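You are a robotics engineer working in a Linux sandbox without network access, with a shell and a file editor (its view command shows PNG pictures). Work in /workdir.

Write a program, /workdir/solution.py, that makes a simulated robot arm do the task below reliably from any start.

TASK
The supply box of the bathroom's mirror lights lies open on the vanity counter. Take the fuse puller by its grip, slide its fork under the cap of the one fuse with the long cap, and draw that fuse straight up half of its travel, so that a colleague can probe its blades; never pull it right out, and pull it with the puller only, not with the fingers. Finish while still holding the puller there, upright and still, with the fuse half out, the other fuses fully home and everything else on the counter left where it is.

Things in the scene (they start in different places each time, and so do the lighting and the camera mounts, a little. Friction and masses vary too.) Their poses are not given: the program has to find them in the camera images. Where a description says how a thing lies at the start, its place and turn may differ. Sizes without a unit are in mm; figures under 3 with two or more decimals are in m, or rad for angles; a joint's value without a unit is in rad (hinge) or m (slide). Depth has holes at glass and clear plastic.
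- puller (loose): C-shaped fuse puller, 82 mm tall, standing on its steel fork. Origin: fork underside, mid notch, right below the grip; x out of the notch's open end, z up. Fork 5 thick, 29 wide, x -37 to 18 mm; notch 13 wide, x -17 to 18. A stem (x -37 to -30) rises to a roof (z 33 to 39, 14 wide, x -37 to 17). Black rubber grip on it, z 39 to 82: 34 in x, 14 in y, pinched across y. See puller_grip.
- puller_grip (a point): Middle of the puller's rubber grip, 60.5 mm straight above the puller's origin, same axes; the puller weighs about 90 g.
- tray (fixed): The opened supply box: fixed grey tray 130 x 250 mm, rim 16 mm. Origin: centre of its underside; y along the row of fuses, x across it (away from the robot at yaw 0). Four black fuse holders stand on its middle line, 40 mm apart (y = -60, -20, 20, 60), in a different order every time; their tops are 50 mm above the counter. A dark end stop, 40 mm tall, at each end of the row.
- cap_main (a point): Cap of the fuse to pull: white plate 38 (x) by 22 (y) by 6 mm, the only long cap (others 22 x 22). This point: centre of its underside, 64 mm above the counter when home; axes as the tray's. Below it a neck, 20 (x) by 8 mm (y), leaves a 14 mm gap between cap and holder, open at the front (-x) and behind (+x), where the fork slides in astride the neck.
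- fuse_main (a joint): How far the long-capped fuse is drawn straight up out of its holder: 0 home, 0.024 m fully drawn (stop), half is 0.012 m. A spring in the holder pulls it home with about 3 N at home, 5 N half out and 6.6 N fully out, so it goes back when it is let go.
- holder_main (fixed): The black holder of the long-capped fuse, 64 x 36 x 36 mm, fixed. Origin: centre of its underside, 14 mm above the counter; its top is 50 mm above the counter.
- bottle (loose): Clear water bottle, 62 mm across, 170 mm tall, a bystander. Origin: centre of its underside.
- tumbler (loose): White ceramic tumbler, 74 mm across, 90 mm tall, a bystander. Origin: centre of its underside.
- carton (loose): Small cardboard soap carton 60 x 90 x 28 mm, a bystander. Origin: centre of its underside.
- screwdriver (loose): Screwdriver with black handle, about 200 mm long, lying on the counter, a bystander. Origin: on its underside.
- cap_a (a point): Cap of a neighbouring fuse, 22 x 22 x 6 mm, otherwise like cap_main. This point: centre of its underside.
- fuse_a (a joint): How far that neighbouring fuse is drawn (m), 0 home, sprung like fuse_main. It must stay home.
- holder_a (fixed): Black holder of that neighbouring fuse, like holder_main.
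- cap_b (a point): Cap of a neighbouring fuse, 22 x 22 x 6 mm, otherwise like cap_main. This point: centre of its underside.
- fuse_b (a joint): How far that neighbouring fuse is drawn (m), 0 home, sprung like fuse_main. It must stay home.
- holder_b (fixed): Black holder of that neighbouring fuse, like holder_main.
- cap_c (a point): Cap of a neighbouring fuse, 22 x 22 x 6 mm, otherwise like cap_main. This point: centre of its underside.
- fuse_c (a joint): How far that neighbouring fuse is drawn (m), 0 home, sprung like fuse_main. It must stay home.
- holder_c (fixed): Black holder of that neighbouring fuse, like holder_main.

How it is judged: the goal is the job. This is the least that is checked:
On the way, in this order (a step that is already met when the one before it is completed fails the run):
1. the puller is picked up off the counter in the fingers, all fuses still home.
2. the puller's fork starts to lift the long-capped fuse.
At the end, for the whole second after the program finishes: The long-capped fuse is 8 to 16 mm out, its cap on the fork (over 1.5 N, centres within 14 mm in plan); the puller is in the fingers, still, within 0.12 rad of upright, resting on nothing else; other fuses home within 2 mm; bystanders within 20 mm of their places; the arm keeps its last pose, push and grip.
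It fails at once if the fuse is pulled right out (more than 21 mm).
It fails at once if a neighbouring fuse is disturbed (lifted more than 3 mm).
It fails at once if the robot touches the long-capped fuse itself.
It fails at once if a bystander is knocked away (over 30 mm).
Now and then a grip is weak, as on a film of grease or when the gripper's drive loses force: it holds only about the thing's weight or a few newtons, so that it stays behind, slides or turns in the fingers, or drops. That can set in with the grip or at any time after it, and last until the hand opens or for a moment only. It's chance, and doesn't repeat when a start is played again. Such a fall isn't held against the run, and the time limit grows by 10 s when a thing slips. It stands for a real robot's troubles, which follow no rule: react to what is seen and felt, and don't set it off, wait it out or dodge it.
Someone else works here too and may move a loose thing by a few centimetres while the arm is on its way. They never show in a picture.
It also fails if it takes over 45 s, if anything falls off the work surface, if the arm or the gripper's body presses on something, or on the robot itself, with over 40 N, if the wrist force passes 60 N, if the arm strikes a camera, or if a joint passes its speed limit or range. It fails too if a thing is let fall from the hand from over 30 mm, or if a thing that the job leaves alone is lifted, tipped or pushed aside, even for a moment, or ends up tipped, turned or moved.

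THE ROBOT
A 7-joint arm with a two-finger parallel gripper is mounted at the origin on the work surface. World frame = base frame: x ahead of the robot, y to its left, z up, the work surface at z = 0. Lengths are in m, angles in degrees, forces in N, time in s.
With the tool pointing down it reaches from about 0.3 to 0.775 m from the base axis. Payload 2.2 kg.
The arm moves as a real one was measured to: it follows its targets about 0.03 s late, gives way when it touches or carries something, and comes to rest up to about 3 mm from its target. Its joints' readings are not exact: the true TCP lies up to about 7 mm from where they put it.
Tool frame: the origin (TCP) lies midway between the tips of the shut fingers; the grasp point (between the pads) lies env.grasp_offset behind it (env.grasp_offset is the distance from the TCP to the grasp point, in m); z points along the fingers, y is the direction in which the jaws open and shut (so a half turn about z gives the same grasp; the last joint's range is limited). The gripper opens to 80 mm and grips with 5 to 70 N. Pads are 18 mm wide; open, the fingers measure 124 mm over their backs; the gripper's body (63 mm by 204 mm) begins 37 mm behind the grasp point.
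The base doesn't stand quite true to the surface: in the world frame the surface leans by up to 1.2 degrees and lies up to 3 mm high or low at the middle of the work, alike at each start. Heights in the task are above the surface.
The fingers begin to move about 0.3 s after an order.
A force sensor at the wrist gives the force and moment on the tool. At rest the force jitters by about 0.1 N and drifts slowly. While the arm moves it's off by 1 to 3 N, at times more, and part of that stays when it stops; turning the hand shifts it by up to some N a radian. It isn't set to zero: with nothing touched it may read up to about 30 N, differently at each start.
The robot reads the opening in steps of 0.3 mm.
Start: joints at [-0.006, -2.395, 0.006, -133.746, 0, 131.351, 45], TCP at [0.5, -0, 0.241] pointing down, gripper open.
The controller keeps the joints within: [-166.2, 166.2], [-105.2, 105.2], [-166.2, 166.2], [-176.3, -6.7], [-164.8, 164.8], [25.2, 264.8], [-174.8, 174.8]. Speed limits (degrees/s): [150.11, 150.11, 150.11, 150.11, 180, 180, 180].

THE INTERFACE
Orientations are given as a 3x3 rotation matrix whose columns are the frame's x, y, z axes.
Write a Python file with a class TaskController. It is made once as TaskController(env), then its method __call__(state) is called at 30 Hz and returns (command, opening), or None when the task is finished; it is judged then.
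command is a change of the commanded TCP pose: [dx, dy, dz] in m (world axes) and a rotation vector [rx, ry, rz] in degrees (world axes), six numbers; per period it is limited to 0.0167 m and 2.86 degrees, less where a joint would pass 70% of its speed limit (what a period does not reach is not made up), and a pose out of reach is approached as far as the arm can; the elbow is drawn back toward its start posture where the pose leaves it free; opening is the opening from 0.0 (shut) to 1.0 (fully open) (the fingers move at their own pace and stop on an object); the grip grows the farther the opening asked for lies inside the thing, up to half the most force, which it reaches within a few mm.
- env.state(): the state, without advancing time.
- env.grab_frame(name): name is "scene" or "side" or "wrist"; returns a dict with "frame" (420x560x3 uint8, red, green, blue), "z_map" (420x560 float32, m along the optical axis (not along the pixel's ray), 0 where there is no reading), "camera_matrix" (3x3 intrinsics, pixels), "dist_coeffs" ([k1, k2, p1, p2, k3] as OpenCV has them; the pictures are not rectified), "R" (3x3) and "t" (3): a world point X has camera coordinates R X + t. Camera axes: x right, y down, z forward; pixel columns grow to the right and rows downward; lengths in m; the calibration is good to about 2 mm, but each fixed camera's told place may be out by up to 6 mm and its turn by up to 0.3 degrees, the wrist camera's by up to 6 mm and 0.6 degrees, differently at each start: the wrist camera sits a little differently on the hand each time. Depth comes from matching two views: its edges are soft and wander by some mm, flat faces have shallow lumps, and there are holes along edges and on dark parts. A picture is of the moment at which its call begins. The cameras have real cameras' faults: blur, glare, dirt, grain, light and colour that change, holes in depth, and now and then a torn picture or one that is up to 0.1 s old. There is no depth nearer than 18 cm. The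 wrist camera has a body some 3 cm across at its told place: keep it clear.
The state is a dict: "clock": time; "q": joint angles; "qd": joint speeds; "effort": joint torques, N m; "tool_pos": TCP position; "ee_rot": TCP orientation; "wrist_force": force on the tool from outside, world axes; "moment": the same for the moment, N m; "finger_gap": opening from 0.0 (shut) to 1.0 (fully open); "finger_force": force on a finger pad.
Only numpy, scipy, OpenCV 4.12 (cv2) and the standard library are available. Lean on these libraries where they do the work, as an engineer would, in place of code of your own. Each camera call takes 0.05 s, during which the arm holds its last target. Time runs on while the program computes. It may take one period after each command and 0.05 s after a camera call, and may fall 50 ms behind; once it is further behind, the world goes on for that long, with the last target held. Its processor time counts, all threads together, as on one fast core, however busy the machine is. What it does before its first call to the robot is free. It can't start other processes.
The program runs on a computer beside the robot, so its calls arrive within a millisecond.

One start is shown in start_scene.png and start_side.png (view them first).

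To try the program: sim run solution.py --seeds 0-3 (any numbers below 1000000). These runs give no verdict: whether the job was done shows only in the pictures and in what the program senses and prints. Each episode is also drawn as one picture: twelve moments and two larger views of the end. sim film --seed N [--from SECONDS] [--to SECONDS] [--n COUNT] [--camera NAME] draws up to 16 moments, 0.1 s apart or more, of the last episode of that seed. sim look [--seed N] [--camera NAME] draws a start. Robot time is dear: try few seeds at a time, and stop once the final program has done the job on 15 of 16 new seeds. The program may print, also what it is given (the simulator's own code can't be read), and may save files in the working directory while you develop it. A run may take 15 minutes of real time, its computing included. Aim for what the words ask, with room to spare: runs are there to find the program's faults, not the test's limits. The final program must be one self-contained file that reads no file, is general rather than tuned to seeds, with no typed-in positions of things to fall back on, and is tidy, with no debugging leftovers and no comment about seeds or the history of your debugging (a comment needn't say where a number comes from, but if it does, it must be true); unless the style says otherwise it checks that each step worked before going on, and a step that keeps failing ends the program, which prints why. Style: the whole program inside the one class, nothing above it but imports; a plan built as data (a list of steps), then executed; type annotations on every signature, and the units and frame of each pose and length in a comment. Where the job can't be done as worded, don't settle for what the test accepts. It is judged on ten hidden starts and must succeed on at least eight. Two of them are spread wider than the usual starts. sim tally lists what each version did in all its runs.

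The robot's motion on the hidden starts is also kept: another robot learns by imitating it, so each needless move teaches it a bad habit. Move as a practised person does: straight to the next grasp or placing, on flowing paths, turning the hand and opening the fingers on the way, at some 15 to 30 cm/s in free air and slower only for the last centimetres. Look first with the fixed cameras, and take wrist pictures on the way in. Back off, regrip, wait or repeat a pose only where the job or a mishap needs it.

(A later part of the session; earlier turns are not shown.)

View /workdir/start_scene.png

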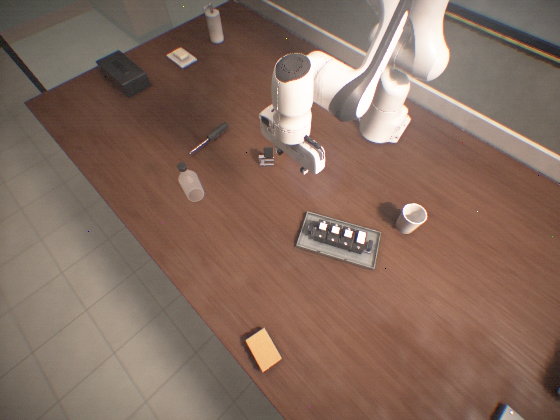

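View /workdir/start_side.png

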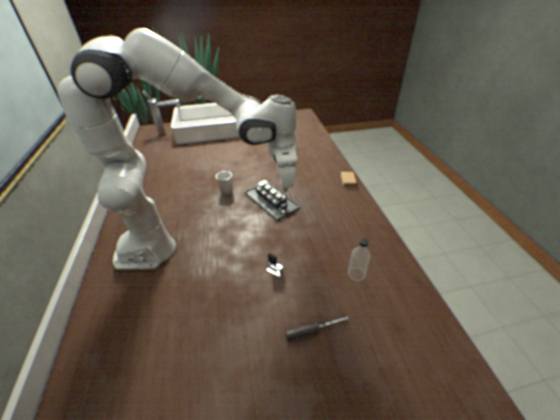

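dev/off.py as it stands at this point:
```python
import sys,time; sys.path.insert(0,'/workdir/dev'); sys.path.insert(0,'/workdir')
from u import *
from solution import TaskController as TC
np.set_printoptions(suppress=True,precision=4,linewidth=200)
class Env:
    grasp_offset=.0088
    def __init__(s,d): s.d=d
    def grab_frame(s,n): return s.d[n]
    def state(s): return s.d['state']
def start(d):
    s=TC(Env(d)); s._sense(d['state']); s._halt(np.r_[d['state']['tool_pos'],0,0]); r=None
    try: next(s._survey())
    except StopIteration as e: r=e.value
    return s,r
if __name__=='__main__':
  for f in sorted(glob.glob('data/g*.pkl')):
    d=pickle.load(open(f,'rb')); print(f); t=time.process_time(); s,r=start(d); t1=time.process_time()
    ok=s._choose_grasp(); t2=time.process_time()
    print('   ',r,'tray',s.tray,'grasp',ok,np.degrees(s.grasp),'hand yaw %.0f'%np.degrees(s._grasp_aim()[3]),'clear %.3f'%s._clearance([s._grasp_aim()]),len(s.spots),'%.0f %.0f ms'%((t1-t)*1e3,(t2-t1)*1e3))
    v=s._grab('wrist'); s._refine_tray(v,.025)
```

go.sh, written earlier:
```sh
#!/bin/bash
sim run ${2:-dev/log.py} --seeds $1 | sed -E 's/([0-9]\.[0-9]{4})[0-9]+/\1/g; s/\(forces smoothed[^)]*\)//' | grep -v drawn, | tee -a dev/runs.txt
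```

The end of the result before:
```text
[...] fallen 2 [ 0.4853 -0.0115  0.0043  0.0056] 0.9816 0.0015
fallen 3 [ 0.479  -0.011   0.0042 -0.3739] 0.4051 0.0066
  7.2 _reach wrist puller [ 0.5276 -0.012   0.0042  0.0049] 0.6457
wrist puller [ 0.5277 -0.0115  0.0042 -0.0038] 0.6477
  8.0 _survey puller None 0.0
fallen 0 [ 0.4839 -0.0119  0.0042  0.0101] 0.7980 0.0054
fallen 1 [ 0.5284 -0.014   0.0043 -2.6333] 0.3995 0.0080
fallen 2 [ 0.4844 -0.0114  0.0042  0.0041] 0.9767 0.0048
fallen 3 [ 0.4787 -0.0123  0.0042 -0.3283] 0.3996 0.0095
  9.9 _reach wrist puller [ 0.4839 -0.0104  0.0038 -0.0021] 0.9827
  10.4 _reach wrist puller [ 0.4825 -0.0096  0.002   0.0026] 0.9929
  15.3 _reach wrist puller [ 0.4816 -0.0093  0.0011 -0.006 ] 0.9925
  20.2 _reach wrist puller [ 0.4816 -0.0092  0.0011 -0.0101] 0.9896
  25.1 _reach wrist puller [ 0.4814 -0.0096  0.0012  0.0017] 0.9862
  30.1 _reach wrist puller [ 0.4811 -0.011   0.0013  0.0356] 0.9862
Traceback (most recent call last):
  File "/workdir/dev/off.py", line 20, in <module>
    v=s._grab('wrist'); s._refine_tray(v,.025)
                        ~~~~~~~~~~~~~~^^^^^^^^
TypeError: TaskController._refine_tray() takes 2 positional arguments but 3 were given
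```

```bash
cd /workdir; export OPENBLAS_NUM_THREADS=1 OPENCV_FOR_THREADS_NUM=1; sed -i '$d' dev/off.py; python3 dev/off.py > /tmp/o; grep "^tray\|^puller" /tmp/o | awk '{printf "%s %.2f  ", $1,$NF} NR%12==0{print ""}'; echo; grep grasp /tmp/o | sed 's/tray.*grasp//' | sort | cut -c1-60 | head -40; cat solution.py
```

```text
tray 0.96  puller 0.92  tray 0.96  puller 0.89  tray 0.96  puller 0.94  tray 0.97  puller 0.93  tray 0.96  puller 0.88  tray 0.95  puller 0.93  
tray 0.95  puller 0.92  tray 0.95  puller 0.92  tray 0.94  puller 0.88  tray 0.95  puller 0.88  tray 0.97  puller 0.93  tray 0.94  puller 0.90  
tray 0.95  puller 0.90  tray 0.95  puller 0.91  tray 0.96  puller 0.90  tray 0.96  puller 0.93  tray 0.95  puller 0.89  tray 0.94  puller 0.91  
tray 0.96  puller 0.87  tray 0.95  puller 0.87  tray 0.96  puller 0.95  tray 0.86  puller 0.89  tray 0.95  puller 0.91  tray 0.96  puller 0.85  
tray 0.95  puller 0.93  tray 0.96  puller 0.89  tray 0.96  puller 0.89  tray 0.95  puller 0.93  tray 0.95  puller 0.91  tray 0.96  puller 0.87  
tray 0.95  puller 0.94  tray 0.94  puller 0.89  
    None  True [-180.    0.] hand yaw -15 clear 0.091 10433 
    None  True [-180.    0.] hand yaw -15 clear 0.100 9209 1
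    None  True [-180.    0.] hand yaw -15 clear 1.000 9742 1
    None  True [-180.    0.] hand yaw -23 clear 0.084 9538 9
    None  True [-180.    0.] hand yaw -24 clear 0.062 9836 8
    None  True [-180.    0.] hand yaw -64 clear 1.000 10565 
    None  True [-180.    0.] hand yaw -74 clear 0.089 9012 8
    None  True [-180.    0.] hand yaw -74 clear 1.000 10895 
    None  True [-180.    0.] hand yaw -74 clear 1.000 9065 1
    None  True [-180.    0.] hand yaw -75 clear 1.000 10375 
    None  True [-270.    0.] hand yaw -135 clear 0.015 9238 
    None  True [-90.   0.] hand yaw -138 clear 0.032 9214 85
    None  True [-90.   0.] hand yaw 35 clear 0.014 10353 132
    None  True [0. 0.] hand yaw -22 clear 0.039 9488 1445 2 
    None  True [0. 0.] hand yaw -26 clear 0.026 10379 938 1 
    None  True [0. 0.] hand yaw -28 clear 1.000 10392 983 1 
    None  True [0. 0.] hand yaw -30 clear 1.000 10471 892 1 
    None  True [0. 0.] hand yaw -64 clear 0.076 10674 1199 2
    None  True [0. 0.] hand yaw 128 clear 0.035 10148 1242 3
    None  True [0. 0.] hand yaw 42 clear 1.000 8994 903 1 ms
    None  True [0. 0.] hand yaw 46 clear 0.012 10142 1109 1 
    None  True [0. 0.] hand yaw 47 clear 0.028 9835 1180 1 m
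    None  True [0. 0.] hand yaw 5 clear 1.000 10703 978 1 ms
    None  True [0. 0.] hand yaw 52 clear 1.000 9564 1133 1 m
    None  True [0. 0.] hand yaw 81 clear 1.000 9222 937 1 ms
    None  True [0. 0.] hand yaw 85 clear 0.033 8903 890 1 ms
    None  True [0. 0.] hand yaw 85 clear 1.000 9040 1004 1 m
    None  True [180.   0.] hand yaw 0 clear 1.000 9061 1305 
    None  True [180.   0.] hand yaw 115 clear 0.021 10110 11
    None  True [180.   0.] hand yaw 21 clear 1.000 9807 1162
    None  True [180.   0.] hand yaw 51 clear 1.000 9054 1053
    None  True [180.   0.] hand yaw 86 clear 1.000 10463 128
from itertools import product
from types import SimpleNamespace
from typing import Any, Callable, Generator, Optional, Sequence

import cv2
import numpy as np
from scipy import ndimage
from scipy.spatial.transform import Rotation


class TaskController:
    """Picks up the fuse puller, slides its fork under the long cap and draws that fuse half out.

    Lengths are in m, angles in rad, forces in N and times in s unless a comment says otherwise.
    Counter frame: the base frame, levelled so that z = 0 is the counter. Poses are in it unless noted.
    A place is [x, y, z, yaw] of a thing's origin. An aim is [x, y, z, yaw, tilt] of the TCP, with the
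    fingers straight down at tilt 0 (tilt turns about the jaw axis). A frame is a 4x4 matrix.
    A box is [low corner, high corner]. A leg is (aim, speed in m/s).
    """

    Task = Generator[None, None, Any]  # yields once per control period
    Leg = tuple[np.ndarray, float]

    # Boxes in the puller's frame, m: two prongs, their bridge, stem, roof, grip.
    PULLER = 1e-3 * np.array([
        [[-37, -14.5, 0], [18, -6.5, 5]], [[-37, 6.5, 0], [18, 14.5, 5]], [[-37, -6.5, 0], [-17, 6.5, 5]],
        [[-37, -7, 5], [-30, 7, 33]], [[-37, -7, 33], [17, 7, 39]], [[-17, -7, 39], [17, 7, 82]]])
    # Boxes in the tray's frame, m: four rims, rail, two end stops.
    TRAY = 1e-3 * np.array([
        [[-65, -125, 0], [-61, 125, 16]], [[61, -125, 0], [65, 125, 16]],
        [[-65, -125, 0], [65, -121, 16]], [[-65, 121, 0], [65, 125, 16]], [[-17.5, -108, 0], [17.5, 108, 14]],
        [[-15, -102, 0], [15, -90, 40]], [[-15, 90, 0], [15, 102, 40]]])
    BULK = np.array([-0.007, 0.0, 0.04])          # middle of the puller's outline in its frame, m
    SLOTS = np.array([-0.06, -0.02, 0.02, 0.06])  # y of the fuses in the tray's frame, m
    STANDING_LEVELS = (0.0027, 0.02, 0.055)       # heights at which the puller's shape is compared, m
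    LYING_LEVELS = (0.0027, 0.011, 0.02)
    FLIP = np.diag([1.0, -1.0, -1.0, 1.0])        # tool frame in the frame of an aim

    GRIP_Z = 0.0605      # middle of the grip above the fork's underside, m
    CARRY_Z = 0.100      # fork's underside above the counter while carried, m
    HOLDER_Z = 0.050     # ... when it stands on a holder, m
    ENTRY_Z = 0.0555     # ... while it slides in, m
    DRAWN_Z = 0.071      # ... with the fuse half out (cap 0.064 + 0.012 - fork 0.005), m
    STAND_OFF = 0.056    # puller's origin short of the cap's centre before it slides in, m
    HOVER_Z = 0.19       # TCP above the counter where the hand clears every bystander, m
    MARGIN = 0.012       # room kept to bystanders, m
    NEAR = 0.18          # no depth nearer than this, m
    FAST = 0.27          # speed in free air, m/s
    TURN_RATE = 1.3      # rad/s
    SWAY = 0.43          # period of the arm's sway; paths are averaged over it, s
    TICK = 1 / 120       # spacing of a path's samples, s
    JOINT_SPEEDS = np.array([150.0] * 4 + [180.0] * 3)  # limits, degrees/s
    MAX_TRIM = np.array([0.035] * 3 + [1.0] * 3)  # m, rad
    MAX_CREEP = 2.5      # of the puller in the wrist picture while it draws, pixels
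    MAX_FAULTS = 4       # of one step, before giving up

    def __init__(self, env: Any) -> None:
        self.env = env
        # The plan, and for each fault the steps that lead back into it and the step at which it goes on.
        self.plan: list[Callable] = [self._survey, self._reach, self._grip, self._carry,
                                     self._line_up, self._insert, self._draw]
        self.remedies: dict[str, tuple[list[Callable], Callable]] = {
            "the long cap is not in sight": ([self._stand_back], self._survey),
            "the puller is not in sight": ([self._stand_back], self._survey),
            "the puller is not where it was": ([self._stand_back], self._survey),
            "the fingers touched something on the way down": ([self._stand_back], self._survey),
            "the arm cannot get to the grip": ([self._stand_back], self._survey),
            "there is no room for the hand": ([self._stand_back], self._survey),
            "the fingers did not close on the grip": ([self._release], self._reach),
            "this grasp only serves to stand the puller clear": ([self._set_down, self._release], self._reach),
            "the puller slipped": ([self._set_down, self._release], self._reach),
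            "the puller fell": ([self._stand_back], self._survey),
            "the puller stayed behind": ([self._release], self._reach),
            "the tray is not where it was": ([], self._line_up),
            "the fork is blocked": ([self._back_out], self._line_up),
            "the fork is still blocked": ([self._back_out, self._set_down, self._release], self._reach),
            "the puller slipped at the fuse": ([self._regrip], self._insert),
            "the puller shifted on the way in": ([self._back_out], self._line_up),
            "the fuse is stuck": ([self._back_out], self._line_up),
            "the fuse is not on the fork": ([self._back_out], self._line_up),
        }
        self.program = self._execute()

        self.counter = np.eye(4)                  # counter frame in the base frame
        self.camera: Optional[np.ndarray] = None  # wrist camera's frame in the tool frame
        self.mount = np.zeros(3)                  # true minus told place of that camera, its own axes, m
        self.finger_row = 0.0                     # picture row of the fingertips, pixels
        self.rays: dict[str, np.ndarray] = {}     # per camera: each pixel's ray at unit depth
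        self.floor = 0.0                          # z of the counter as the arm and its camera have it, m
        self.outline: Optional[float] = None      # row offset of the puller's outline when first seen in this grip
        self.reference = np.zeros((0, 0))         # edges of the grip in the wrist picture before the draw
        self.tray: Optional[np.ndarray] = None    # place
        self.long_votes = np.zeros(4)             # per slot: evidence that its cap is the long one
        self.puller = np.zeros(4)                 # place where it last stood
        self.posture = np.eye(4)                  # puller's frame in that place's frame; identity when it stands
        self.held: Optional[np.ndarray] = None    # puller's frame in the tool frame while gripped
        self.obstacles = np.zeros((0, 3))         # points on the tall bystanders, m
        self.bystanders = np.zeros((0, 2, 3))     # boxes round them, m
        self.clutter = np.zeros((0, 3))           # points on everything else, in the way of a low hand only, m
        self.spots = np.zeros((0, 2))             # x, y of bare counter on which the puller fits, m
        self.grasp = (0.0, 0.0)                   # hand's yaw less the puller's, and its tilt, rad
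        self.heading = 0.0                        # hand's yaw at the fuse, rad
        self.blocks = 0                           # times the fork has met something on its way in

        self.state: dict[str, Any] = {}
        self.tool = np.eye(4)                     # tool frame as the joints read
        self.sent: Optional[np.ndarray] = None    # commanded tool frame in the base frame
        self.path = np.zeros((1, 5))              # aims, TICK apart
        self.progress = 0.0                       # time along the path, s
        self.commanded_at = 0.0                   # clock at the last command, s
        self.aim = np.zeros(5)
        self.trim = np.zeros(6)                   # shift (m) and turn (rad) that make up for sag and lost steps
        self.lead = 0.0                           # how far the command runs ahead of the path, s
        self.opening = 0.080                      # m

    # ------------------------------------------------------------------ execution

    def __call__(self, state: dict[str, Any]) -> Optional[tuple[np.ndarray, float]]:
        self._sense(state)
        if self.sent is None:
            self.sent = self.tool.copy()
            self._halt(np.r_[state["tool_pos"], self._yaw(self.tool), 0.0])
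        if next(self.program, "finished") == "finished":
            return None
        self._sense(self.env.state())
        return self._command(), self.opening / 0.080

    def _execute(self) -> Task:
        """Runs the plan. A step returns None when its checks pass, otherwise the fault."""
        queue, faults = list(self.plan), {}
        while queue:
            step = queue.pop(0)
            fault = yield from step()
            if fault:
                name = step.__name__.strip("_")
                faults[name] = faults.get(name, 0) + 1
                print(f"{self.state['clock']:.1f} s, {name}: {fault}")
                if faults[name] > self.MAX_FAULTS or fault not in self.remedies:
                    print(f"Giving up: {name} keeps failing because {fault}.")
                    return
                steps, resume = self.remedies[fault]
                queue = steps + self.plan[self.plan.index(resume):]

    # ------------------------------------------------------------------ steps of the plan

    def _survey(self) -> Task:
        """Finds the counter, the tray, the long cap, the puller and the bystanders."""
        views = [self._grab(name) for name in ("scene", "side", "wrist")]
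        if self.camera is None:
            self._level_counter(views)
            self._calibrate_mount(views[2])
        lumps, relief = self._map_counter(views[:2])
        if not self._long_cap_known():
            self._find_tray(views, lumps)
        if not self._long_cap_known():
            return "the long cap is not in sight"
        if not (self._find_standing_puller(views[:2], lumps) or self._find_fallen_puller(views[2])):
            return "the puller is not in sight"
        self._note_bystanders(lumps, relief)
        yield from ()

    def _reach(self) -> Task:
        """Brings the open fingers astride the grip, correcting from wrist pictures on the way down."""
        self.opening = 0.056
        for _ in range(self.MAX_FAULTS):
            if not self._choose_grasp():
                return "there is no room for the hand"
            goal = self._grasp_aim()
            close = np.linalg.norm(goal[:2] - self.aim[:2]) < 0.05 and np.abs(goal - self.aim)[3:].max() < 0.4
            hover = self.puller[2] + (0.14 if close and self.aim[2] < 0.17 else self.HOVER_Z)
            legs = [(self._at_height(goal, hover), self.FAST), (self._at_height(goal, goal[2] + 0.04), 0.17), (goal, 0.1)]
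            if self.aim[2] < hover - 0.02:
                legs.insert(0, (self._at_height(self.aim, hover), 0.2))
            self._follow(self._route(legs))
            for height in (0.200, 0.130):  # TCP above the counter at which to look, m
                if height > hover - self.puller[2] + 0.02:
                    continue
                while self._time_left() > 0 and not self._descending_below(self.puller[2] + height):
                    yield
                if not self._refine_puller((yield from self._look())):
                    return "the puller is not where it was"
                if self._awkward() or self._clearance([self._grasp_aim()]) < self.MARGIN / 2:
                    self._choose_grasp()
                change = self._grasp_aim() - goal
                if np.linalg.norm(change[:2]) > (0.05 if height > 0.15 else 0.008) or abs(change[3:]).max() > 0.25 \
                        or self._clearance([goal + change]) < self.MARGIN / 2:
                    break
                goal = goal + change
                self._steer(change)
            else:
                return (yield from self._land())
        return "the puller is not where it was"

    def _land(self) -> Task:
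        """Feels the last of the way down, and ends just so early that the fingers start to close on arrival."""
        rest, waited = self.state["wrist_force"][2], 0
        while self._time_left() > 0.3 or np.linalg.norm(self._lag()[:3]) > 0.004:
            if self.state["wrist_force"][2] - rest > 9:
                self._halt(self._at_height(self.aim, self.tool[2, 3] + 0.005))
                return "the fingers touched something on the way down"
            waited += self._time_left() == 0
            if waited > 45:
                return "the arm cannot get to the grip"
< truncated lines 242-802 >
...03], [0.003]], view.tool @ self.held, eye, rays) < np.inf
            glass = self._cast(self.bystanders, np.eye(4), eye, rays) < np.inf
            measured, too_near = measured & ~own, too_near & ~own & ~glass
        return [((measured | too_near) & (height > level)).astype(np.float32) - (measured & (height <= level))
                for level in levels]

    def _locate(self, views: list[SimpleNamespace], boxes: np.ndarray, guess: np.ndarray, turns: np.ndarray,
                reach: float, cell: float, levels: Sequence[float],
                posture: np.ndarray = np.eye(4)) -> tuple[np.ndarray, float]:
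        """Place and agreement of the best match over the views; arguments as for _match."""
        rows = np.array([self._match(view, boxes, guess, turns, reach, cell, levels, posture) for view in views])
        scores = rows[..., 0].mean(0)
        best = rows[:, scores.argmax()]
        xy = np.average(best[:, 2:], axis=0, weights=best[:, 1].clip(0.01) ** 2)
        yaw = guess[3] + np.interp(self._peak(scores), np.arange(len(turns)), turns)
        return np.r_[xy, np.mean([view.level(xy) for view in views]), yaw], float(best[:, 1].max())

    def _tray_boxes(self, long_slot: Optional[int]) -> np.ndarray:
        """The tray with its holders and caps, as boxes in its frame, m."""
        boxes = list(self.TRAY)
        for slot, y in enumerate(self.SLOTS):
            half = 0.019 if slot == long_slot else 0.011
            boxes += [[[-0.032, y - 0.018, 0.014], [0.032, y + 0.018, self.HOLDER_Z]],
                      [[-half, y - 0.011, 0.064], [half, y + 0.011, 0.070]]]
        return np.array(boxes)

    def _find_tray(self, views: list[SimpleNamespace], lumps: list[SimpleNamespace]) -> None:
        """Sets the tray's place from the fixed cameras, then from the wrist camera if that sees enough of it."""
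        rows = [lump for lump in lumps if 0.13 < lump.length < 0.26 and 0.05 < lump.top < 0.09]
        if not rows:
            return
        row = max(rows, key=lambda lump: lump.length * lump.width)
        guess = np.r_[row.xy, 0, (row.across + np.pi / 2) % np.pi - np.pi / 2]
        places = [self._locate([view], self._tray_boxes(None)[5:], guess, np.linspace(-0.14, 0.14, 5), 0.02, 0.003,
                               (0.028, 0.06))[0] for view in views[:2]]
        self.tray = np.mean(places, axis=0)
        self._vote_long_cap(views[0], places[0], 0.5)
        self._fit_plane(views[2])
        self.tray[2] = self.floor = views[2].level(views[2].tool[:3, 3])
        self._refine_tray(views[2])

    def _refine_tray(self, view: SimpleNamespace) -> bool:
        """Updates the tray's place from a wrist picture; false if it does not fit."""
        place, boxes = self.tray, self._tray_boxes(int(self.long_votes.argmax()))
        for turn, reach, cell in ((0.035, 0.015, 0.0025), (0.012, 0.004, 0.0013)):
            place, score = self._locate([view], boxes, place, turn * np.arange(-1, 2), reach, cell, (0.011, 0.025, 0.06))
        print("tray", place, score)
        if score < 0.7:
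            return False
        self.tray = place
        self._vote_long_cap(view, place, 1.0)
        return True

    def _long_cap_known(self) -> bool:
        second, first = np.sort(self.long_votes)[-2:]
        return bool(first - second > 0.25)

    def _vote_long_cap(self, view: SimpleNamespace, tray: np.ndarray, weight: float) -> None:
        """Adds, for each slot, how much of a long cap's two ends the depth shows."""
        ends = np.array(list(product((-0.017, -0.015, 0.015, 0.017), np.linspace(-0.008, 0.008, 5), [0.069])))
        points = self._apply(self._frame(tray), ends + self.SLOTS[:, None, None] * [0, 1, 0])
        self.long_votes += weight * self._signs(view, points, [0.061])[0].mean(1)

    def _find_standing_puller(self, views: list[SimpleNamespace], lumps: list[SimpleNamespace]) -> bool:
        """Sets the puller's place from the fixed cameras."""
        turns = np.radians(np.arange(-180, 180, 15))
        fits = [self._locate(views, self.PULLER, np.r_[lump.xy, 0, 0], turns, 0.012, 0.003, (0.008, 0.025, 0.055))
                for lump in lumps if 0.066 < lump.top < 0.1 and lump.width < 0.05 and lump.length < 0.075
                and np.hypot(*lump.xy) < 0.8 and not self._over_tray(lump.xy, 0.0)]
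        place, score = max(fits, key=lambda fit: fit[1], default=(None, 0.0))
        print("puller", place, score)
        if score < 0.8:
            return False
        self.puller, self.posture = self._at_height(place, self.floor), np.eye(4)
        return True

    def _find_fallen_puller(self, view: SimpleNamespace) -> bool:
        """Looks in a wrist picture for the puller lying on the counter on either side, its back or its front."""
        points = self._cloud(view, 2)
        heights = points[:, 2] - points[:, :2] @ view.plane[:2] - view.plane[2]
        points = points[(heights > 0.005) & (heights < 0.06) & ~self._over_tray(points, 0.004)]
        cell, edges = 0.003, np.arange(-0.3, 0.3, 0.003)  # m; about the TCP, m
        filled = np.histogram2d(*(points[:, :2] - view.tool[:2, 3]).T, bins=[edges, edges])[0] > 0
        labels, number = ndimage.label(ndimage.binary_closing(filled), np.ones((3, 3)))
        fits = []
        for label in range(1, number + 1):
            spots = view.tool[:2, 3] + edges[np.argwhere(labels == label)] + cell / 2
            length = max(cv2.minAreaRect(spots.astype(np.float32))[1])
            if 0.001 < len(spots) * cell ** 2 < 0.0036 and 0.07 < length < 0.115:  # the puller's size, m2 and m
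                fits += self._fit_lying(view, spots.mean(0))
        place, score, posture = max(fits, key=lambda fit: fit[1], default=(None, 0.0, None))
        if score < 0.85:
            return False
        self.puller, self.posture = place, posture
        return True

    def _fit_lying(self, view: SimpleNamespace, centre: np.ndarray) -> list[tuple[np.ndarray, float, np.ndarray]]:
        """Place, agreement and posture for each way of lying that puts the puller's bulk at centre (x, y, m)."""
        turns, fits = np.radians(np.arange(-180, 180, 15)), []
        for quarter in range(4):
            lean = 1.663 if quarter % 2 else np.pi / 2  # on a side, the wide fork props that end up, rad
            posture = self._frame(np.array([0, 0, 0, 0, -lean])) @ self._frame(np.array([0, 0, 0, quarter * np.pi / 2]))
            posture[:3, 3] = -self.GRIP_Z * posture[0, 2], 0, -self._apply(posture, self._corners(self.PULLER))[:, 2].min()
            place, _ = self._locate([view], self.PULLER, np.r_[centre, 0, 0], turns, 0.03, 0.003, self.LYING_LEVELS, posture)
            place, score = self._polish(view, place, posture)
            bulk = self._apply(self._frame(place) @ posture, self.BULK)[:2]
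            print("fallen", quarter, place, score, np.linalg.norm(bulk - centre))
            if np.linalg.norm(bulk - centre) < 0.015:
                fits.append((place, score, posture))
        return fits

    def _polish(self, view: SimpleNamespace, place: np.ndarray, posture: np.ndarray) -> tuple[np.ndarray, float]:
        """Exact place and agreement of the puller in a wrist picture, from a rough place."""
        levels = self.STANDING_LEVELS if posture[2, 2] > 0.5 else self.LYING_LEVELS
        for turn in (0.15, 0.05):
            place, score = self._locate([view], self.PULLER, place, turn * np.arange(-1, 2), 0.004, 0.001, levels, posture)
        return place, score

    def _refine_puller(self, view: SimpleNamespace) -> bool:
        """Updates the puller's place from a wrist picture; false if it is not there."""
        levels = self.LYING_LEVELS if self._fallen() else self.STANDING_LEVELS
        for spread, reach in ((0.2, 0.012), (0.5, 0.05)):  # rad, m: nearby first, then as far as it may have been moved
            turns = np.linspace(-spread, spread, 5)
            place, _ = self._locate([view], self.PULLER, self.puller, turns, reach, 0.003, levels, self.posture)
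            place, score = self._polish(view, place, self.posture)
            print("wrist puller", place, score)
            if score > 0.9:
                break
        if score < 0.75:
            return False
        place[2] = max(place[2], self.puller[2] - 0.002)  # an old picture on the way down shows the counter too low
        self.puller = place
        return True

    # ------------------------------------------------------------------ the puller in the fingers

    def _silhouette(self, view: SimpleNamespace) -> np.ndarray:
        """Mask of where the held puller should show in a wrist picture, above the fingertips."""
        window = np.s_[120:int(self.finger_row) - 6, 190:370]
        mask = np.zeros(view.depth.shape, bool)
        mask[window] = self._cast(self.PULLER, np.linalg.inv(self.camera) @ self.held, np.zeros(3), view.rays[window]) < np.inf
        return mask

    def _outline_shift(self, view: SimpleNamespace) -> tuple[float, float]:
        """Columns and rows (pixels) by which the hole that the held puller leaves in the depth is out of place."""
        model, hole = self._silhouette(view), view.depth == 0
        top = np.argmax(model.any(1))
        columns = np.flatnonzero(ndimage.binary_erosion(model[top + 6], iterations=3))
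        down = np.median(np.argmin(model[top + 12::-1, columns], 0) - np.argmin(hole[top + 12::-1, columns], 0))
        left, right, rows = columns[0] + 3, columns[-1] - 3, slice(top + 6, top + 56)
        sides = [np.argmin(mask[rows, right:], 1) - np.argmin(mask[rows, left::-1], 1) for mask in (hole, model)]
        return float(np.sort(sides[0] - sides[1])[12:-12].mean() / 2), float(down)

    def _sits_right(self, view: SimpleNamespace) -> bool:
        """Whether the puller, seen against the counter, is still where it was gripped; refines that sideways."""
        across, down = self._outline_shift(view)
        print("outline", across, down)
        self.outline = down if self.outline is None else self.outline
        if not -3.5 < down < 5.5 or abs(down - self.outline) > 3 or abs(across) > 5:
            return False
        self.held[1, 3] += across * 0.156 / view.matrix[0, 0]  # the fork is 0.156 m deep
        return True

    def _grip_edges(self, view: SimpleNamespace) -> np.ndarray:
        """Downward darkening in a strip of the picture whose row 60 is where the black grip should begin."""
        foot = np.array([0.017 * np.sign(self.held[0, 0]), 0, 0.039])  # its edge toward the camera, puller frame, m
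        column, row = self._project(view, self._apply(view.tool @ self.held, foot)).round().astype(int)
        grey = view.image[row - 56:row + 54, column - 16:column + 17].mean(2, dtype=np.float32)
        return -ndimage.gaussian_filter(np.log(grey + 25), 1.2, order=(1, 0))

    def _creep(self) -> Task:
        """Rows (pixels) by which the puller has moved in the wrist picture since its fork went under the cap."""
        for _ in range(2):  # a doubtful picture may be torn, so a second one decides
            edges = self._grip_edges((yield from self._look()))
            fit = cv2.matchTemplate(edges, self.reference[31:76], cv2.TM_CCOEFF_NORMED)[:, 0]
            creep = self._peak(fit) - 31 if fit.max() > 0.5 else np.inf
            print("creep", creep, fit.max())
            if abs(creep) < self.MAX_CREEP:
                break
        return creep

    # ------------------------------------------------------------------ geometry

    def _over_tray(self, points: np.ndarray, border: float) -> np.ndarray:
        """Which points (x, y, m) lie in plan within the tray and a border (m) round it."""
        local = (points[..., :2] - self.tray[:2]) @ self._frame(self.tray)[:2, :2]
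        return (abs(local) < np.array([0.065, 0.125]) + border).all(-1)

    @staticmethod
    def _frame(pose: np.ndarray) -> np.ndarray:
        """Frame of a place or an aim, z up."""
        tilt = pose[4] if len(pose) > 4 else 0.0
        cy, sy, ct, st = np.cos(pose[3]), np.sin(pose[3]), np.cos(tilt), np.sin(tilt)
        return np.array([[cy * ct, -sy, cy * st, pose[0]], [sy * ct, cy, sy * st, pose[1]],
                         [-st, 0, ct, pose[2]], [0, 0, 0, 1]])

    @staticmethod
    def _difference(frame: np.ndarray, other: np.ndarray) -> np.ndarray:
        """Shift (m) and rotation vector (rad) from the other frame to the frame."""
        return np.r_[frame[:3, 3] - other[:3, 3], Rotation.from_matrix(frame[:3, :3] @ other[:3, :3].T).as_rotvec()]

    @staticmethod
    def _limited(step: np.ndarray, shift: float, turn: float) -> np.ndarray:
        """The step with its shift cut to at most shift (m) and its rotation vector to at most turn (rad)."""
        return np.r_[step[:3] * shift / max(np.linalg.norm(step[:3]), shift),
                     step[3:] * turn / max(np.linalg.norm(step[3:]), turn)]

    @staticmethod
    def _shifted(frame: np.ndarray, step: np.ndarray) -> np.ndarray:
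        """The frame after a shift (m) and a rotation vector (rad)."""
        moved = np.eye(4)
        moved[:3, :3], moved[:3, 3] = Rotation.from_rotvec(step[3:]).as_matrix() @ frame[:3, :3], frame[:3, 3] + step[:3]
        return moved

    @staticmethod
    def _yaw(frame: np.ndarray) -> float:
        return float(np.arctan2(frame[1, 0], frame[0, 0]))

    @staticmethod
    def _apply(frame: np.ndarray, points: np.ndarray) -> np.ndarray:
        return (points.reshape(-1, 3) @ frame[:3, :3].T + frame[:3, 3]).reshape(points.shape)

    @staticmethod
    def _at_height(aim: np.ndarray, z: float) -> np.ndarray:
        return np.r_[aim[:2], z, aim[3:]]

    @staticmethod
    def _corners(boxes: np.ndarray) -> np.ndarray:
        return np.concatenate([boxes[:, corner, range(3)] for corner in product((0, 1), repeat=3)])

    @staticmethod
    def _cast(boxes: np.ndarray, frame: np.ndarray, eye: np.ndarray, rays: np.ndarray) -> np.ndarray:
        """Multiple of each ray from the eye at which it meets the boxes (given in frame); inf for a miss."""
        walls = (boxes - (eye - frame[:3, 3]) @ frame[:3, :3]).astype(np.float32)
        inverse = 1 / (np.ascontiguousarray(frame[:3, :3].T @ rays.reshape(-1, 3).T, np.float32) + 1e-9)
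        first = np.full(inverse.shape[1], np.inf, np.float32)
        for low, high in walls[..., None]:
            one, other = low * inverse, high * inverse
            enter, leave = np.minimum(one, other).max(0), np.maximum(one, other).min(0)
            np.minimum(first, enter, out=first, where=(enter < leave) & (enter > 0))
        return first.reshape(rays.shape[:-1])

    @staticmethod
    def _peak(values: np.ndarray) -> float:
        """Index of the greatest value, refined by a parabola."""
        index = int(values.argmax())
        if not 0 < index < len(values) - 1:
            return float(index)
        before, here, after = values[index - 1:index + 2]
        return index + 0.5 * float((after - before) / max(2 * here - before - after, 1e-9))
```

```bash
cd /workdir && sed -n 1,380p solution.py
```

```bash
cd /workdir && sed -n 380,720p solution.py
```

```bash
cd /workdir && sed -n 720,1100p solution.py; cat dev/ed.py dev/go.sh dev/log.py dev/drop.py
```

```text
from itertools import product
from types import SimpleNamespace
from typing import Any, Callable, Generator, Optional, Sequence

import cv2
import numpy as np
from scipy import ndimage
from scipy.spatial.transform import Rotation


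class TaskController:
    """Picks up the fuse puller, slides its fork under the long cap and draws that fuse half out.

    Lengths are in m, angles in rad, forces in N and times in s unless a comment says otherwise.
    Counter frame: the base frame, levelled so that z = 0 is the counter. Poses are in it unless noted.
    A place is [x, y, z, yaw] of a thing's origin. An aim is [x, y, z, yaw, tilt] of the TCP, with the
    fingers straight down at tilt 0 (tilt turns about the jaw axis). A frame is a 4x4 matrix.
    A box is [low corner, high corner]. A leg is (aim, speed in m/s).
    """

    Task = Generator[None, None, Any]  # yields once per control period
    Leg = tuple[np.ndarray, float]

    # Boxes in the puller's frame, m: two prongs, their bridge, stem, roof, grip.
    PULLER = 1e-3 * np.array([
        [[-37, -14.5, 0], [18, -6.5, 5]], [[-37, 6.5, 0], [18, 14.5, 5]], [[-37, -6.5, 0], [-17, 6.5, 5]],
        [[-37, -7, 5], [-30, 7, 33]], [[-37, -7, 33], [17, 7, 39]], [[-17, -7, 39], [17, 7, 82]]])
    # Boxes in the tray's frame, m: four rims, rail, two end stops.
    TRAY = 1e-3 * np.array([
        [[-65, -125, 0], [-61, 125, 16]], [[61, -125, 0], [65, 125, 16]],
        [[-65, -125, 0], [65, -121, 16]], [[-65, 121, 0], [65, 125, 16]], [[-17.5, -108, 0], [17.5, 108, 14]],
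        [[-15, -102, 0], [15, -90, 40]], [[-15, 90, 0], [15, 102, 40]]])
    BULK = np.array([-0.007, 0.0, 0.04])          # middle of the puller's outline in its frame, m
    SLOTS = np.array([-0.06, -0.02, 0.02, 0.06])  # y of the fuses in the tray's frame, m
    STANDING_LEVELS = (0.0027, 0.02, 0.055)       # heights at which the puller's shape is compared, m
    LYING_LEVELS = (0.0027, 0.011, 0.02)
    FLIP = np.diag([1.0, -1.0, -1.0, 1.0])        # tool frame in the frame of an aim

    GRIP_Z = 0.0605      # middle of the grip above the fork's underside, m
    CARRY_Z = 0.100      # fork's underside above the counter while carried, m
    HOLDER_Z = 0.050     # ... when it stands on a holder, m
    ENTRY_Z = 0.0555     # ... while it slides in, m
    DRAWN_Z = 0.071      # ... with the fuse half out (cap 0.064 + 0.012 - fork 0.005), m
    STAND_OFF = 0.056    # puller's origin short of the cap's centre before it slides in, m
    HOVER_Z = 0.19       # TCP above the counter where the hand clears every bystander, m
    MARGIN = 0.012       # room kept to bystanders, m
    NEAR = 0.18          # no depth nearer than this, m
    FAST = 0.27          # speed in free air, m/s
    TURN_RATE = 1.3      # rad/s
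    SWAY = 0.43          # period of the arm's sway; paths are averaged over it, s
    TICK = 1 / 120       # spacing of a path's samples, s
    JOINT_SPEEDS = np.array([150.0] * 4 + [180.0] * 3)  # limits, degrees/s
    MAX_TRIM = np.array([0.035] * 3 + [1.0] * 3)  # m, rad
    MAX_CREEP = 2.5      # of the puller in the wrist picture while it draws, pixels
    MAX_FAULTS = 4       # of one step, before giving up

    def __init__(self, env: Any) -> None:
        self.env = env
        # The plan, and for each fault the steps that lead back into it and the step at which it goes on.
        self.plan: list[Callable] = [self._survey, self._reach, self._grip, self._carry,
                                     self._line_up, self._insert, self._draw]
        self.remedies: dict[str, tuple[list[Callable], Callable]] = {
            "the long cap is not in sight": ([self._stand_back], self._survey),
            "the puller is not in sight": ([self._stand_back], self._survey),
            "the puller is not where it was": ([self._stand_back], self._survey),
            "the fingers touched something on the way down": ([self._stand_back], self._survey),
            "the arm cannot get to the grip": ([self._stand_back], self._survey),
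            "there is no room for the hand": ([self._stand_back], self._survey),
            "the fingers did not close on the grip": ([self._release], self._reach),
            "this grasp only serves to stand the puller clear": ([self._set_down, self._release], self._reach),
            "the puller slipped": ([self._set_down, self._release], self._reach),
            "the puller fell": ([self._stand_back], self._survey),
            "the puller stayed behind": ([self._release], self._reach),
            "the tray is not where it was": ([], self._line_up),
            "the fork is blocked": ([self._back_out], self._line_up),
            "the fork is still blocked": ([self._back_out, self._set_down, self._release], self._reach),
            "the puller slipped at the fuse": ([self._regrip], self._insert),
            "the puller shifted on the way in": ([self._back_out], self._line_up),
            "the fuse is stuck": ([self._back_out], self._line_up),
            "the fuse is not on the fork": ([self._back_out], self._line_up),
        }
        self.program = self._execute()

        self.counter = np.eye(4)                  # counter frame in the base frame
        self.camera: Optional[np.ndarray] = None  # wrist camera's frame in the tool frame
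        self.mount = np.zeros(3)                  # true minus told place of that camera, its own axes, m
        self.finger_row = 0.0                     # picture row of the fingertips, pixels
        self.rays: dict[str, np.ndarray] = {}     # per camera: each pixel's ray at unit depth
        self.floor = 0.0                          # z of the counter as the arm and its camera have it, m
        self.outline: Optional[float] = None      # row offset of the puller's outline when first seen in this grip
        self.reference = np.zeros((0, 0))         # edges of the grip in the wrist picture before the draw
        self.tray: Optional[np.ndarray] = None    # place
        self.long_votes = np.zeros(4)             # per slot: evidence that its cap is the long one
        self.puller = np.zeros(4)                 # place where it last stood
        self.posture = np.eye(4)                  # puller's frame in that place's frame; identity when it stands
        self.held: Optional[np.ndarray] = None    # puller's frame in the tool frame while gripped
        self.obstacles = np.zeros((0, 3))         # points on the tall bystanders, m
        self.bystanders = np.zeros((0, 2, 3))     # boxes round them, m
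        self.clutter = np.zeros((0, 3))           # points on everything else, in the way of a low hand only, m
        self.spots = np.zeros((0, 2))             # x, y of bare counter on which the puller fits, m
        self.grasp = (0.0, 0.0)                   # hand's yaw less the puller's, and its tilt, rad
        self.heading = 0.0                        # hand's yaw at the fuse, rad
        self.blocks = 0                           # times the fork has met something on its way in

        self.state: dict[str, Any] = {}
        self.tool = np.eye(4)                     # tool frame as the joints read
        self.sent: Optional[np.ndarray] = None    # commanded tool frame in the base frame
        self.path = np.zeros((1, 5))              # aims, TICK apart
        self.progress = 0.0                       # time along the path, s
        self.commanded_at = 0.0                   # clock at the last command, s
        self.aim = np.zeros(5)
        self.trim = np.zeros(6)                   # shift (m) and turn (rad) that make up for sag and lost steps
        self.lead = 0.0                           # how far the command runs ahead of the path, s
        self.opening = 0.080                      # m

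    # ------------------------------------------------------------------ execution

    def __call__(self, state: dict[str, Any]) -> Optional[tuple[np.ndarray, float]]:
        self._sense(state)
        if self.sent is None:
            self.sent = self.tool.copy()
            self._halt(np.r_[state["tool_pos"], self._yaw(self.tool), 0.0])
        if next(self.program, "finished") == "finished":
            return None
        self._sense(self.env.state())
        return self._command(), self.opening / 0.080

    def _execute(self) -> Task:
        """Runs the plan. A step returns None when its checks pass, otherwise the fault."""
        queue, faults = list(self.plan), {}
        while queue:
            step = queue.pop(0)
            fault = yield from step()
            if fault:
                name = step.__name__.strip("_")
                faults[name] = faults.get(name, 0) + 1
                print(f"{self.state['clock']:.1f} s, {name}: {fault}")
                if faults[name] > self.MAX_FAULTS or fault not in self.remedies:
                    print(f"Giving up: {name} keeps failing because {fault}.")
                    return
                steps, resume = self.remedies[fault]
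                queue = steps + self.plan[self.plan.index(resume):]

    # ------------------------------------------------------------------ steps of the plan

    def _survey(self) -> Task:
        """Finds the counter, the tray, the long cap, the puller and the bystanders."""
        views = [self._grab(name) for name in ("scene", "side", "wrist")]
        if self.camera is None:
            self._level_counter(views)
            self._calibrate_mount(views[2])
        lumps, relief = self._map_counter(views[:2])
        if not self._long_cap_known():
            self._find_tray(views, lumps)
        if not self._long_cap_known():
            return "the long cap is not in sight"
        if not (self._find_standing_puller(views[:2], lumps) or self._find_fallen_puller(views[2])):
            return "the puller is not in sight"
        self._note_bystanders(lumps, relief)
        yield from ()

    def _reach(self) -> Task:
        """Brings the open fingers astride the grip, correcting from wrist pictures on the way down."""
        self.opening = 0.056
        for _ in range(self.MAX_FAULTS):
            if not self._choose_grasp():
                return "there is no room for the hand"
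            goal = self._grasp_aim()
            close = np.linalg.norm(goal[:2] - self.aim[:2]) < 0.05 and np.abs(goal - self.aim)[3:].max() < 0.4
            hover = self.puller[2] + (0.14 if close and self.aim[2] < 0.17 else self.HOVER_Z)
            legs = [(self._at_height(goal, hover), self.FAST), (self._at_height(goal, goal[2] + 0.04), 0.17), (goal, 0.1)]
            if self.aim[2] < hover - 0.02:
                legs.insert(0, (self._at_height(self.aim, hover), 0.2))
            self._follow(self._route(legs))
            for height in (0.200, 0.130):  # TCP above the counter at which to look, m
                if height > hover - self.puller[2] + 0.02:
                    continue
                while self._time_left() > 0 and not self._descending_below(self.puller[2] + height):
                    yield
                if not self._refine_puller((yield from self._look())):
                    return "the puller is not where it was"
                if self._awkward() or self._clearance([self._grasp_aim()]) < self.MARGIN / 2:
                    self._choose_grasp()
                change = self._grasp_aim() - goal
                if np.linalg.norm(change[:2]) > (0.05 if height > 0.15 else 0.008) or abs(change[3:]).max() > 0.25 \
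                        or self._clearance([goal + change]) < self.MARGIN / 2:
                    break
                goal = goal + change
                self._steer(change)
            else:
                return (yield from self._land())
        return "the puller is not where it was"

    def _land(self) -> Task:
        """Feels the last of the way down, and ends just so early that the fingers start to close on arrival."""
        rest, waited = self.state["wrist_force"][2], 0
        while self._time_left() > 0.3 or np.linalg.norm(self._lag()[:3]) > 0.004:
            if self.state["wrist_force"][2] - rest > 9:
                self._halt(self._at_height(self.aim, self.tool[2, 3] + 0.005))
                return "the fingers touched something on the way down"
            waited += self._time_left() == 0
            if waited > 45:
                return "the arm cannot get to the grip"
            yield
        return None

    def _grip(self) -> Task:
        """Closes the fingers and notes how the puller sits in them."""
        across = abs(self.tool[:3, 1] @ self._puller_frame()[:3, 1]) > 0.5
        if not (yield from self._close(0.014 if across else 0.034)):
            return "the fingers did not close on the grip"
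        self.puller[3] = self._yaw(self.tool) - self.grasp[0]
        self.held, self.outline = np.linalg.inv(self.tool) @ self._puller_frame(), None
        self.held[1, 3] = -self.GRIP_Z * self.held[1, 2]
        return "this grasp only serves to stand the puller clear" if self._awkward() else None

    def _carry(self) -> Task:
        """Lifts the puller and brings its fork in front of the gap under the long cap."""
        if not self._plan_carry():
            return "there is no way to the fuse"
        squeeze, next_look = self.state["finger_force"], 0.0
        while self._time_left() > 0.05:
            fork = self._fork()
            if self._gap() < 0.008 and np.linalg.norm(fork[:2] - self.puller[:2]) < 0.015:
                return "the puller stayed behind"
            if self._grip_fault():
                return self._grip_fault()
            if abs(self.state["finger_force"] - squeeze) > 3:
                squeeze, next_look = self.state["finger_force"], min(next_look, self.state["clock"] + 0.1)
            if self.state["clock"] > next_look and fork[2] > self.floor + 0.045 and not self._over_tray(fork, 0.0):
                next_look = self.state["clock"] + 0.6
                if not self._sits_right((yield from self._look())) and self._gap() > 0.008:
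                    return "the puller slipped"
            yield
        return None

    def _line_up(self) -> Task:
        """Checks the puller and places the tray exactly, from a picture taken at rest in front of the gap."""
        view = yield from self._look()
        if self._grip_fault() or not self._sits_right(view):
            return self._grip_fault() or "the puller slipped"
        return None if self._refine_tray(view) else "the tray is not where it was"

    def _insert(self) -> Task:
        """Slides the fork astride the fuse's neck, stopping if it meets anything."""
        legs = [(self._fuse_aim(0.0, self.ENTRY_Z), 0.06)]
        if self._stand_off() > 0.03:
            legs.insert(0, (self._fuse_aim(0.044, self.ENTRY_Z), 0.05))
        rest = self.state["wrist_force"].copy()
        self._follow(self._route(legs))
        while self._time_left() > 0.15:
            if np.linalg.norm((self.state["wrist_force"] - rest)[:2]) > 5:
                self._halt(self.aim)
                self.blocks += 1
                return "the fork is blocked" if self.blocks % 2 else "the fork is still blocked"
            yield
        self.reference = self._grip_edges((yield from self._look()))
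        edge = self.reference[:, 7:-7].mean(1)
        print("edge", edge[57:64].max() / edge[31:86].max())
        if self._gap() < 0.008:
            return "the puller fell"
        return None if edge[57:64].max() > 0.2 * edge[31:86].max() else "the puller shifted on the way in"

    def _draw(self) -> Task:
        """Raises the fork until the fuse is half out, and checks that it hangs there."""
        goal = self._fuse_aim(0.0, self.DRAWN_Z)
        self._follow(self._route([(goal, 0.03)]))
        rest, contact, pulls = self.state["wrist_force"][2], None, []
        deadline = self.state["clock"] + 3.0
        while len(pulls) < 6 and self.state["clock"] < deadline:
            pull = rest - self.state["wrist_force"][2]
            if pull > 12:
                self._halt(self._at_height(self.aim, self.tool[2, 3]))
                return "the fuse is stuck"
            if self._grip_fault():
                return "the puller slipped at the fuse"
            if pull < 2:
                contact = self.tool[2, 3]
            if self._time_left() == 0 and abs(self.tool[2, 3] - goal[2]) < 0.001:
                pulls.append(pull)
            yield
        if abs((yield from self._creep())) > self.MAX_CREEP:
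            return "the puller slipped at the fuse"
        lift = self.tool[2, 3] - contact
        if len(pulls) < 6 or np.mean(pulls) < 3:
            return "the fuse is not on the fork"
        if abs(lift - 0.012) > 0.003:
            return "the puller slipped at the fuse"
        print(f"Done: the fuse rose {1000 * lift:.1f} mm from first contact and pulls with {np.mean(pulls):.1f} N.")
        return None

    # ------------------------------------------------------------------ steps after a fault

    def _stand_back(self) -> Task:
        """Raises the empty hand, or if it is up already moves it aside, so that the fixed cameras see more."""
        self.held, self.opening = None, 0.056
        top = self._at_height(self.aim, 0.24) * [1, 1, 1, 1, 0]
        legs = [(self._at_height(self.aim, max(self.aim[2], self.HOVER_Z)), self.FAST), (top, self.FAST)]
        if self.aim[2] > 0.23:
            turn = Rotation.from_euler("z", 0.25 if self.aim[1] < 0.05 else -0.25)
            legs = [(np.r_[turn.apply(top[:3]), top[3:]], self.FAST)]
        yield from self._move(legs)

    def _set_down(self) -> Task:
        """Stands the puller on the nearest bare spot of the counter."""
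        if self._stand_off() < 0.07 and self._fork()[2] < self.floor + 0.08:
            yield from self._move([(self._at_height(self._fuse_aim(0.085, self.ENTRY_Z), self.aim[2]), 0.1)])
        fork = self._fork()
        spot = np.r_[self.spots[np.linalg.norm(self.spots - fork[:2], axis=1).argmin()], self.floor]
        goal = np.r_[0.0, 0.0, 0.0, self.aim[3], np.arctan2(-self.held[0, 2], -self.held[2, 2])]
        standing = self._frame(goal) @ self.FLIP @ self.held
        goal[:3] = spot - standing[:3, 3]
        legs = [(goal + [0, 0, min(0.04, fork[2] - self.floor), 0, 0], 0.2)]
        if np.linalg.norm((spot - fork)[:2]) > 0.02 or self._fallen():
            height = self.CARRY_Z if self._over_tray(np.linspace(fork, spot), 0.02).any() else 0.055
            ways = [way + [(goal + [0, 0, 0.04, 0, 0], 0.2)] for way in self._crossings(goal + [0, 0, height, 0, 0])]
            best = self._first_clear(ways)
            if best is None:
                return "there is no way to a bare spot"
            legs = ways[best]
        yield from self._lower(legs, goal)
        self.puller, self.posture = np.r_[spot, self._yaw(standing)], np.eye(4)
        return "the puller fell" if self._gap() < 0.008 else None

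    def _lower(self, legs: list[Leg], goal: np.ndarray) -> Task:
        """Follows the legs, then sinks to the goal aim, unless the puller is felt to stand or is lost before."""
        self._follow(self._route(legs + [(goal, 0.05)]))
        rest = self.state["wrist_force"][2]
        while self._time_left() > 0 and self._gap() > 0.008:
            if self._time_left() > 1.0 or self.aim[2] > goal[2] + 0.035:
                rest += 0.2 * (self.state["wrist_force"][2] - rest)
            elif self.state["wrist_force"][2] - rest > 5:
                self._halt(self._at_height(self.aim, self.tool[2, 3]))
            yield

    def _release(self) -> Task:
        """Opens the fingers."""
        self.held, self.opening = None, 0.056
        gap = self._gap()
        yield from self._until(lambda: self._gap() > max(gap + 0.008, 0.03), 1.0)

    def _back_out(self) -> Task:
        """Lets the fuse go home and draws the fork back out of the gap."""
        level = self._fuse_aim(self.STAND_OFF, self.ENTRY_Z)
        yield from self._move([(self._at_height(self.aim, level[2]), 0.04), (level, 0.08)])

    def _regrip(self) -> Task:
        """Lets the fuse go home, stands the puller on the fuse's holder and grips it afresh."""
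        standing = self._at_height(self.aim, self._fuse_aim(0.0, self.HOLDER_Z + 0.0005)[2])
        yield from self._lower([(self._at_height(self.aim, standing[2] + 0.015), 0.05)], standing)
        self.opening = 0.03
        yield from self._until(lambda: self._gap() > 0.02, 1.0)
        self._follow(self._route([(standing, 0.08)]))
        yield from self._until(lambda: self._time_left() < 0.3, 1.0)
        if not (yield from self._close(0.014)):
            return "the puller fell" if self._gap() < 0.008 else "the puller slipped at the fuse"
        creep = yield from self._creep()
        if abs(creep) > 24:
            return "the puller shifted on the way in"
        self.held[0, 3] -= creep / 3000  # the grip's foot moves 3 pixels for a mm
        return None

    # ------------------------------------------------------------------ planning

    def _puller_frame(self) -> np.ndarray:
        return self._frame(self.puller) @ self.posture

    def _fallen(self) -> bool:
        return bool(self.posture[2, 2] < 0.5)

    def _grasp_aim(self) -> np.ndarray:
        """Aim that puts the pads on the middle of the grip, or as near it as the counter lets them."""
        middle = self._apply(self._puller_frame(), np.array([0, 0, self.GRIP_Z]))
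        aim = np.r_[middle[:2], max(middle[2], self.puller[2] + 0.012), self.puller[3] + self.grasp[0], self.grasp[1]]
        aim[:3] -= self.env.grasp_offset * self._frame(aim)[:3, 2]
        return aim

    def _awkward(self) -> bool:
        """Whether the chosen grasp is tilted or along the grip, and so only fit for moving the puller clear."""
        return bool(self.grasp[1] or abs(np.sin(self.grasp[0])) > 0.5)
```

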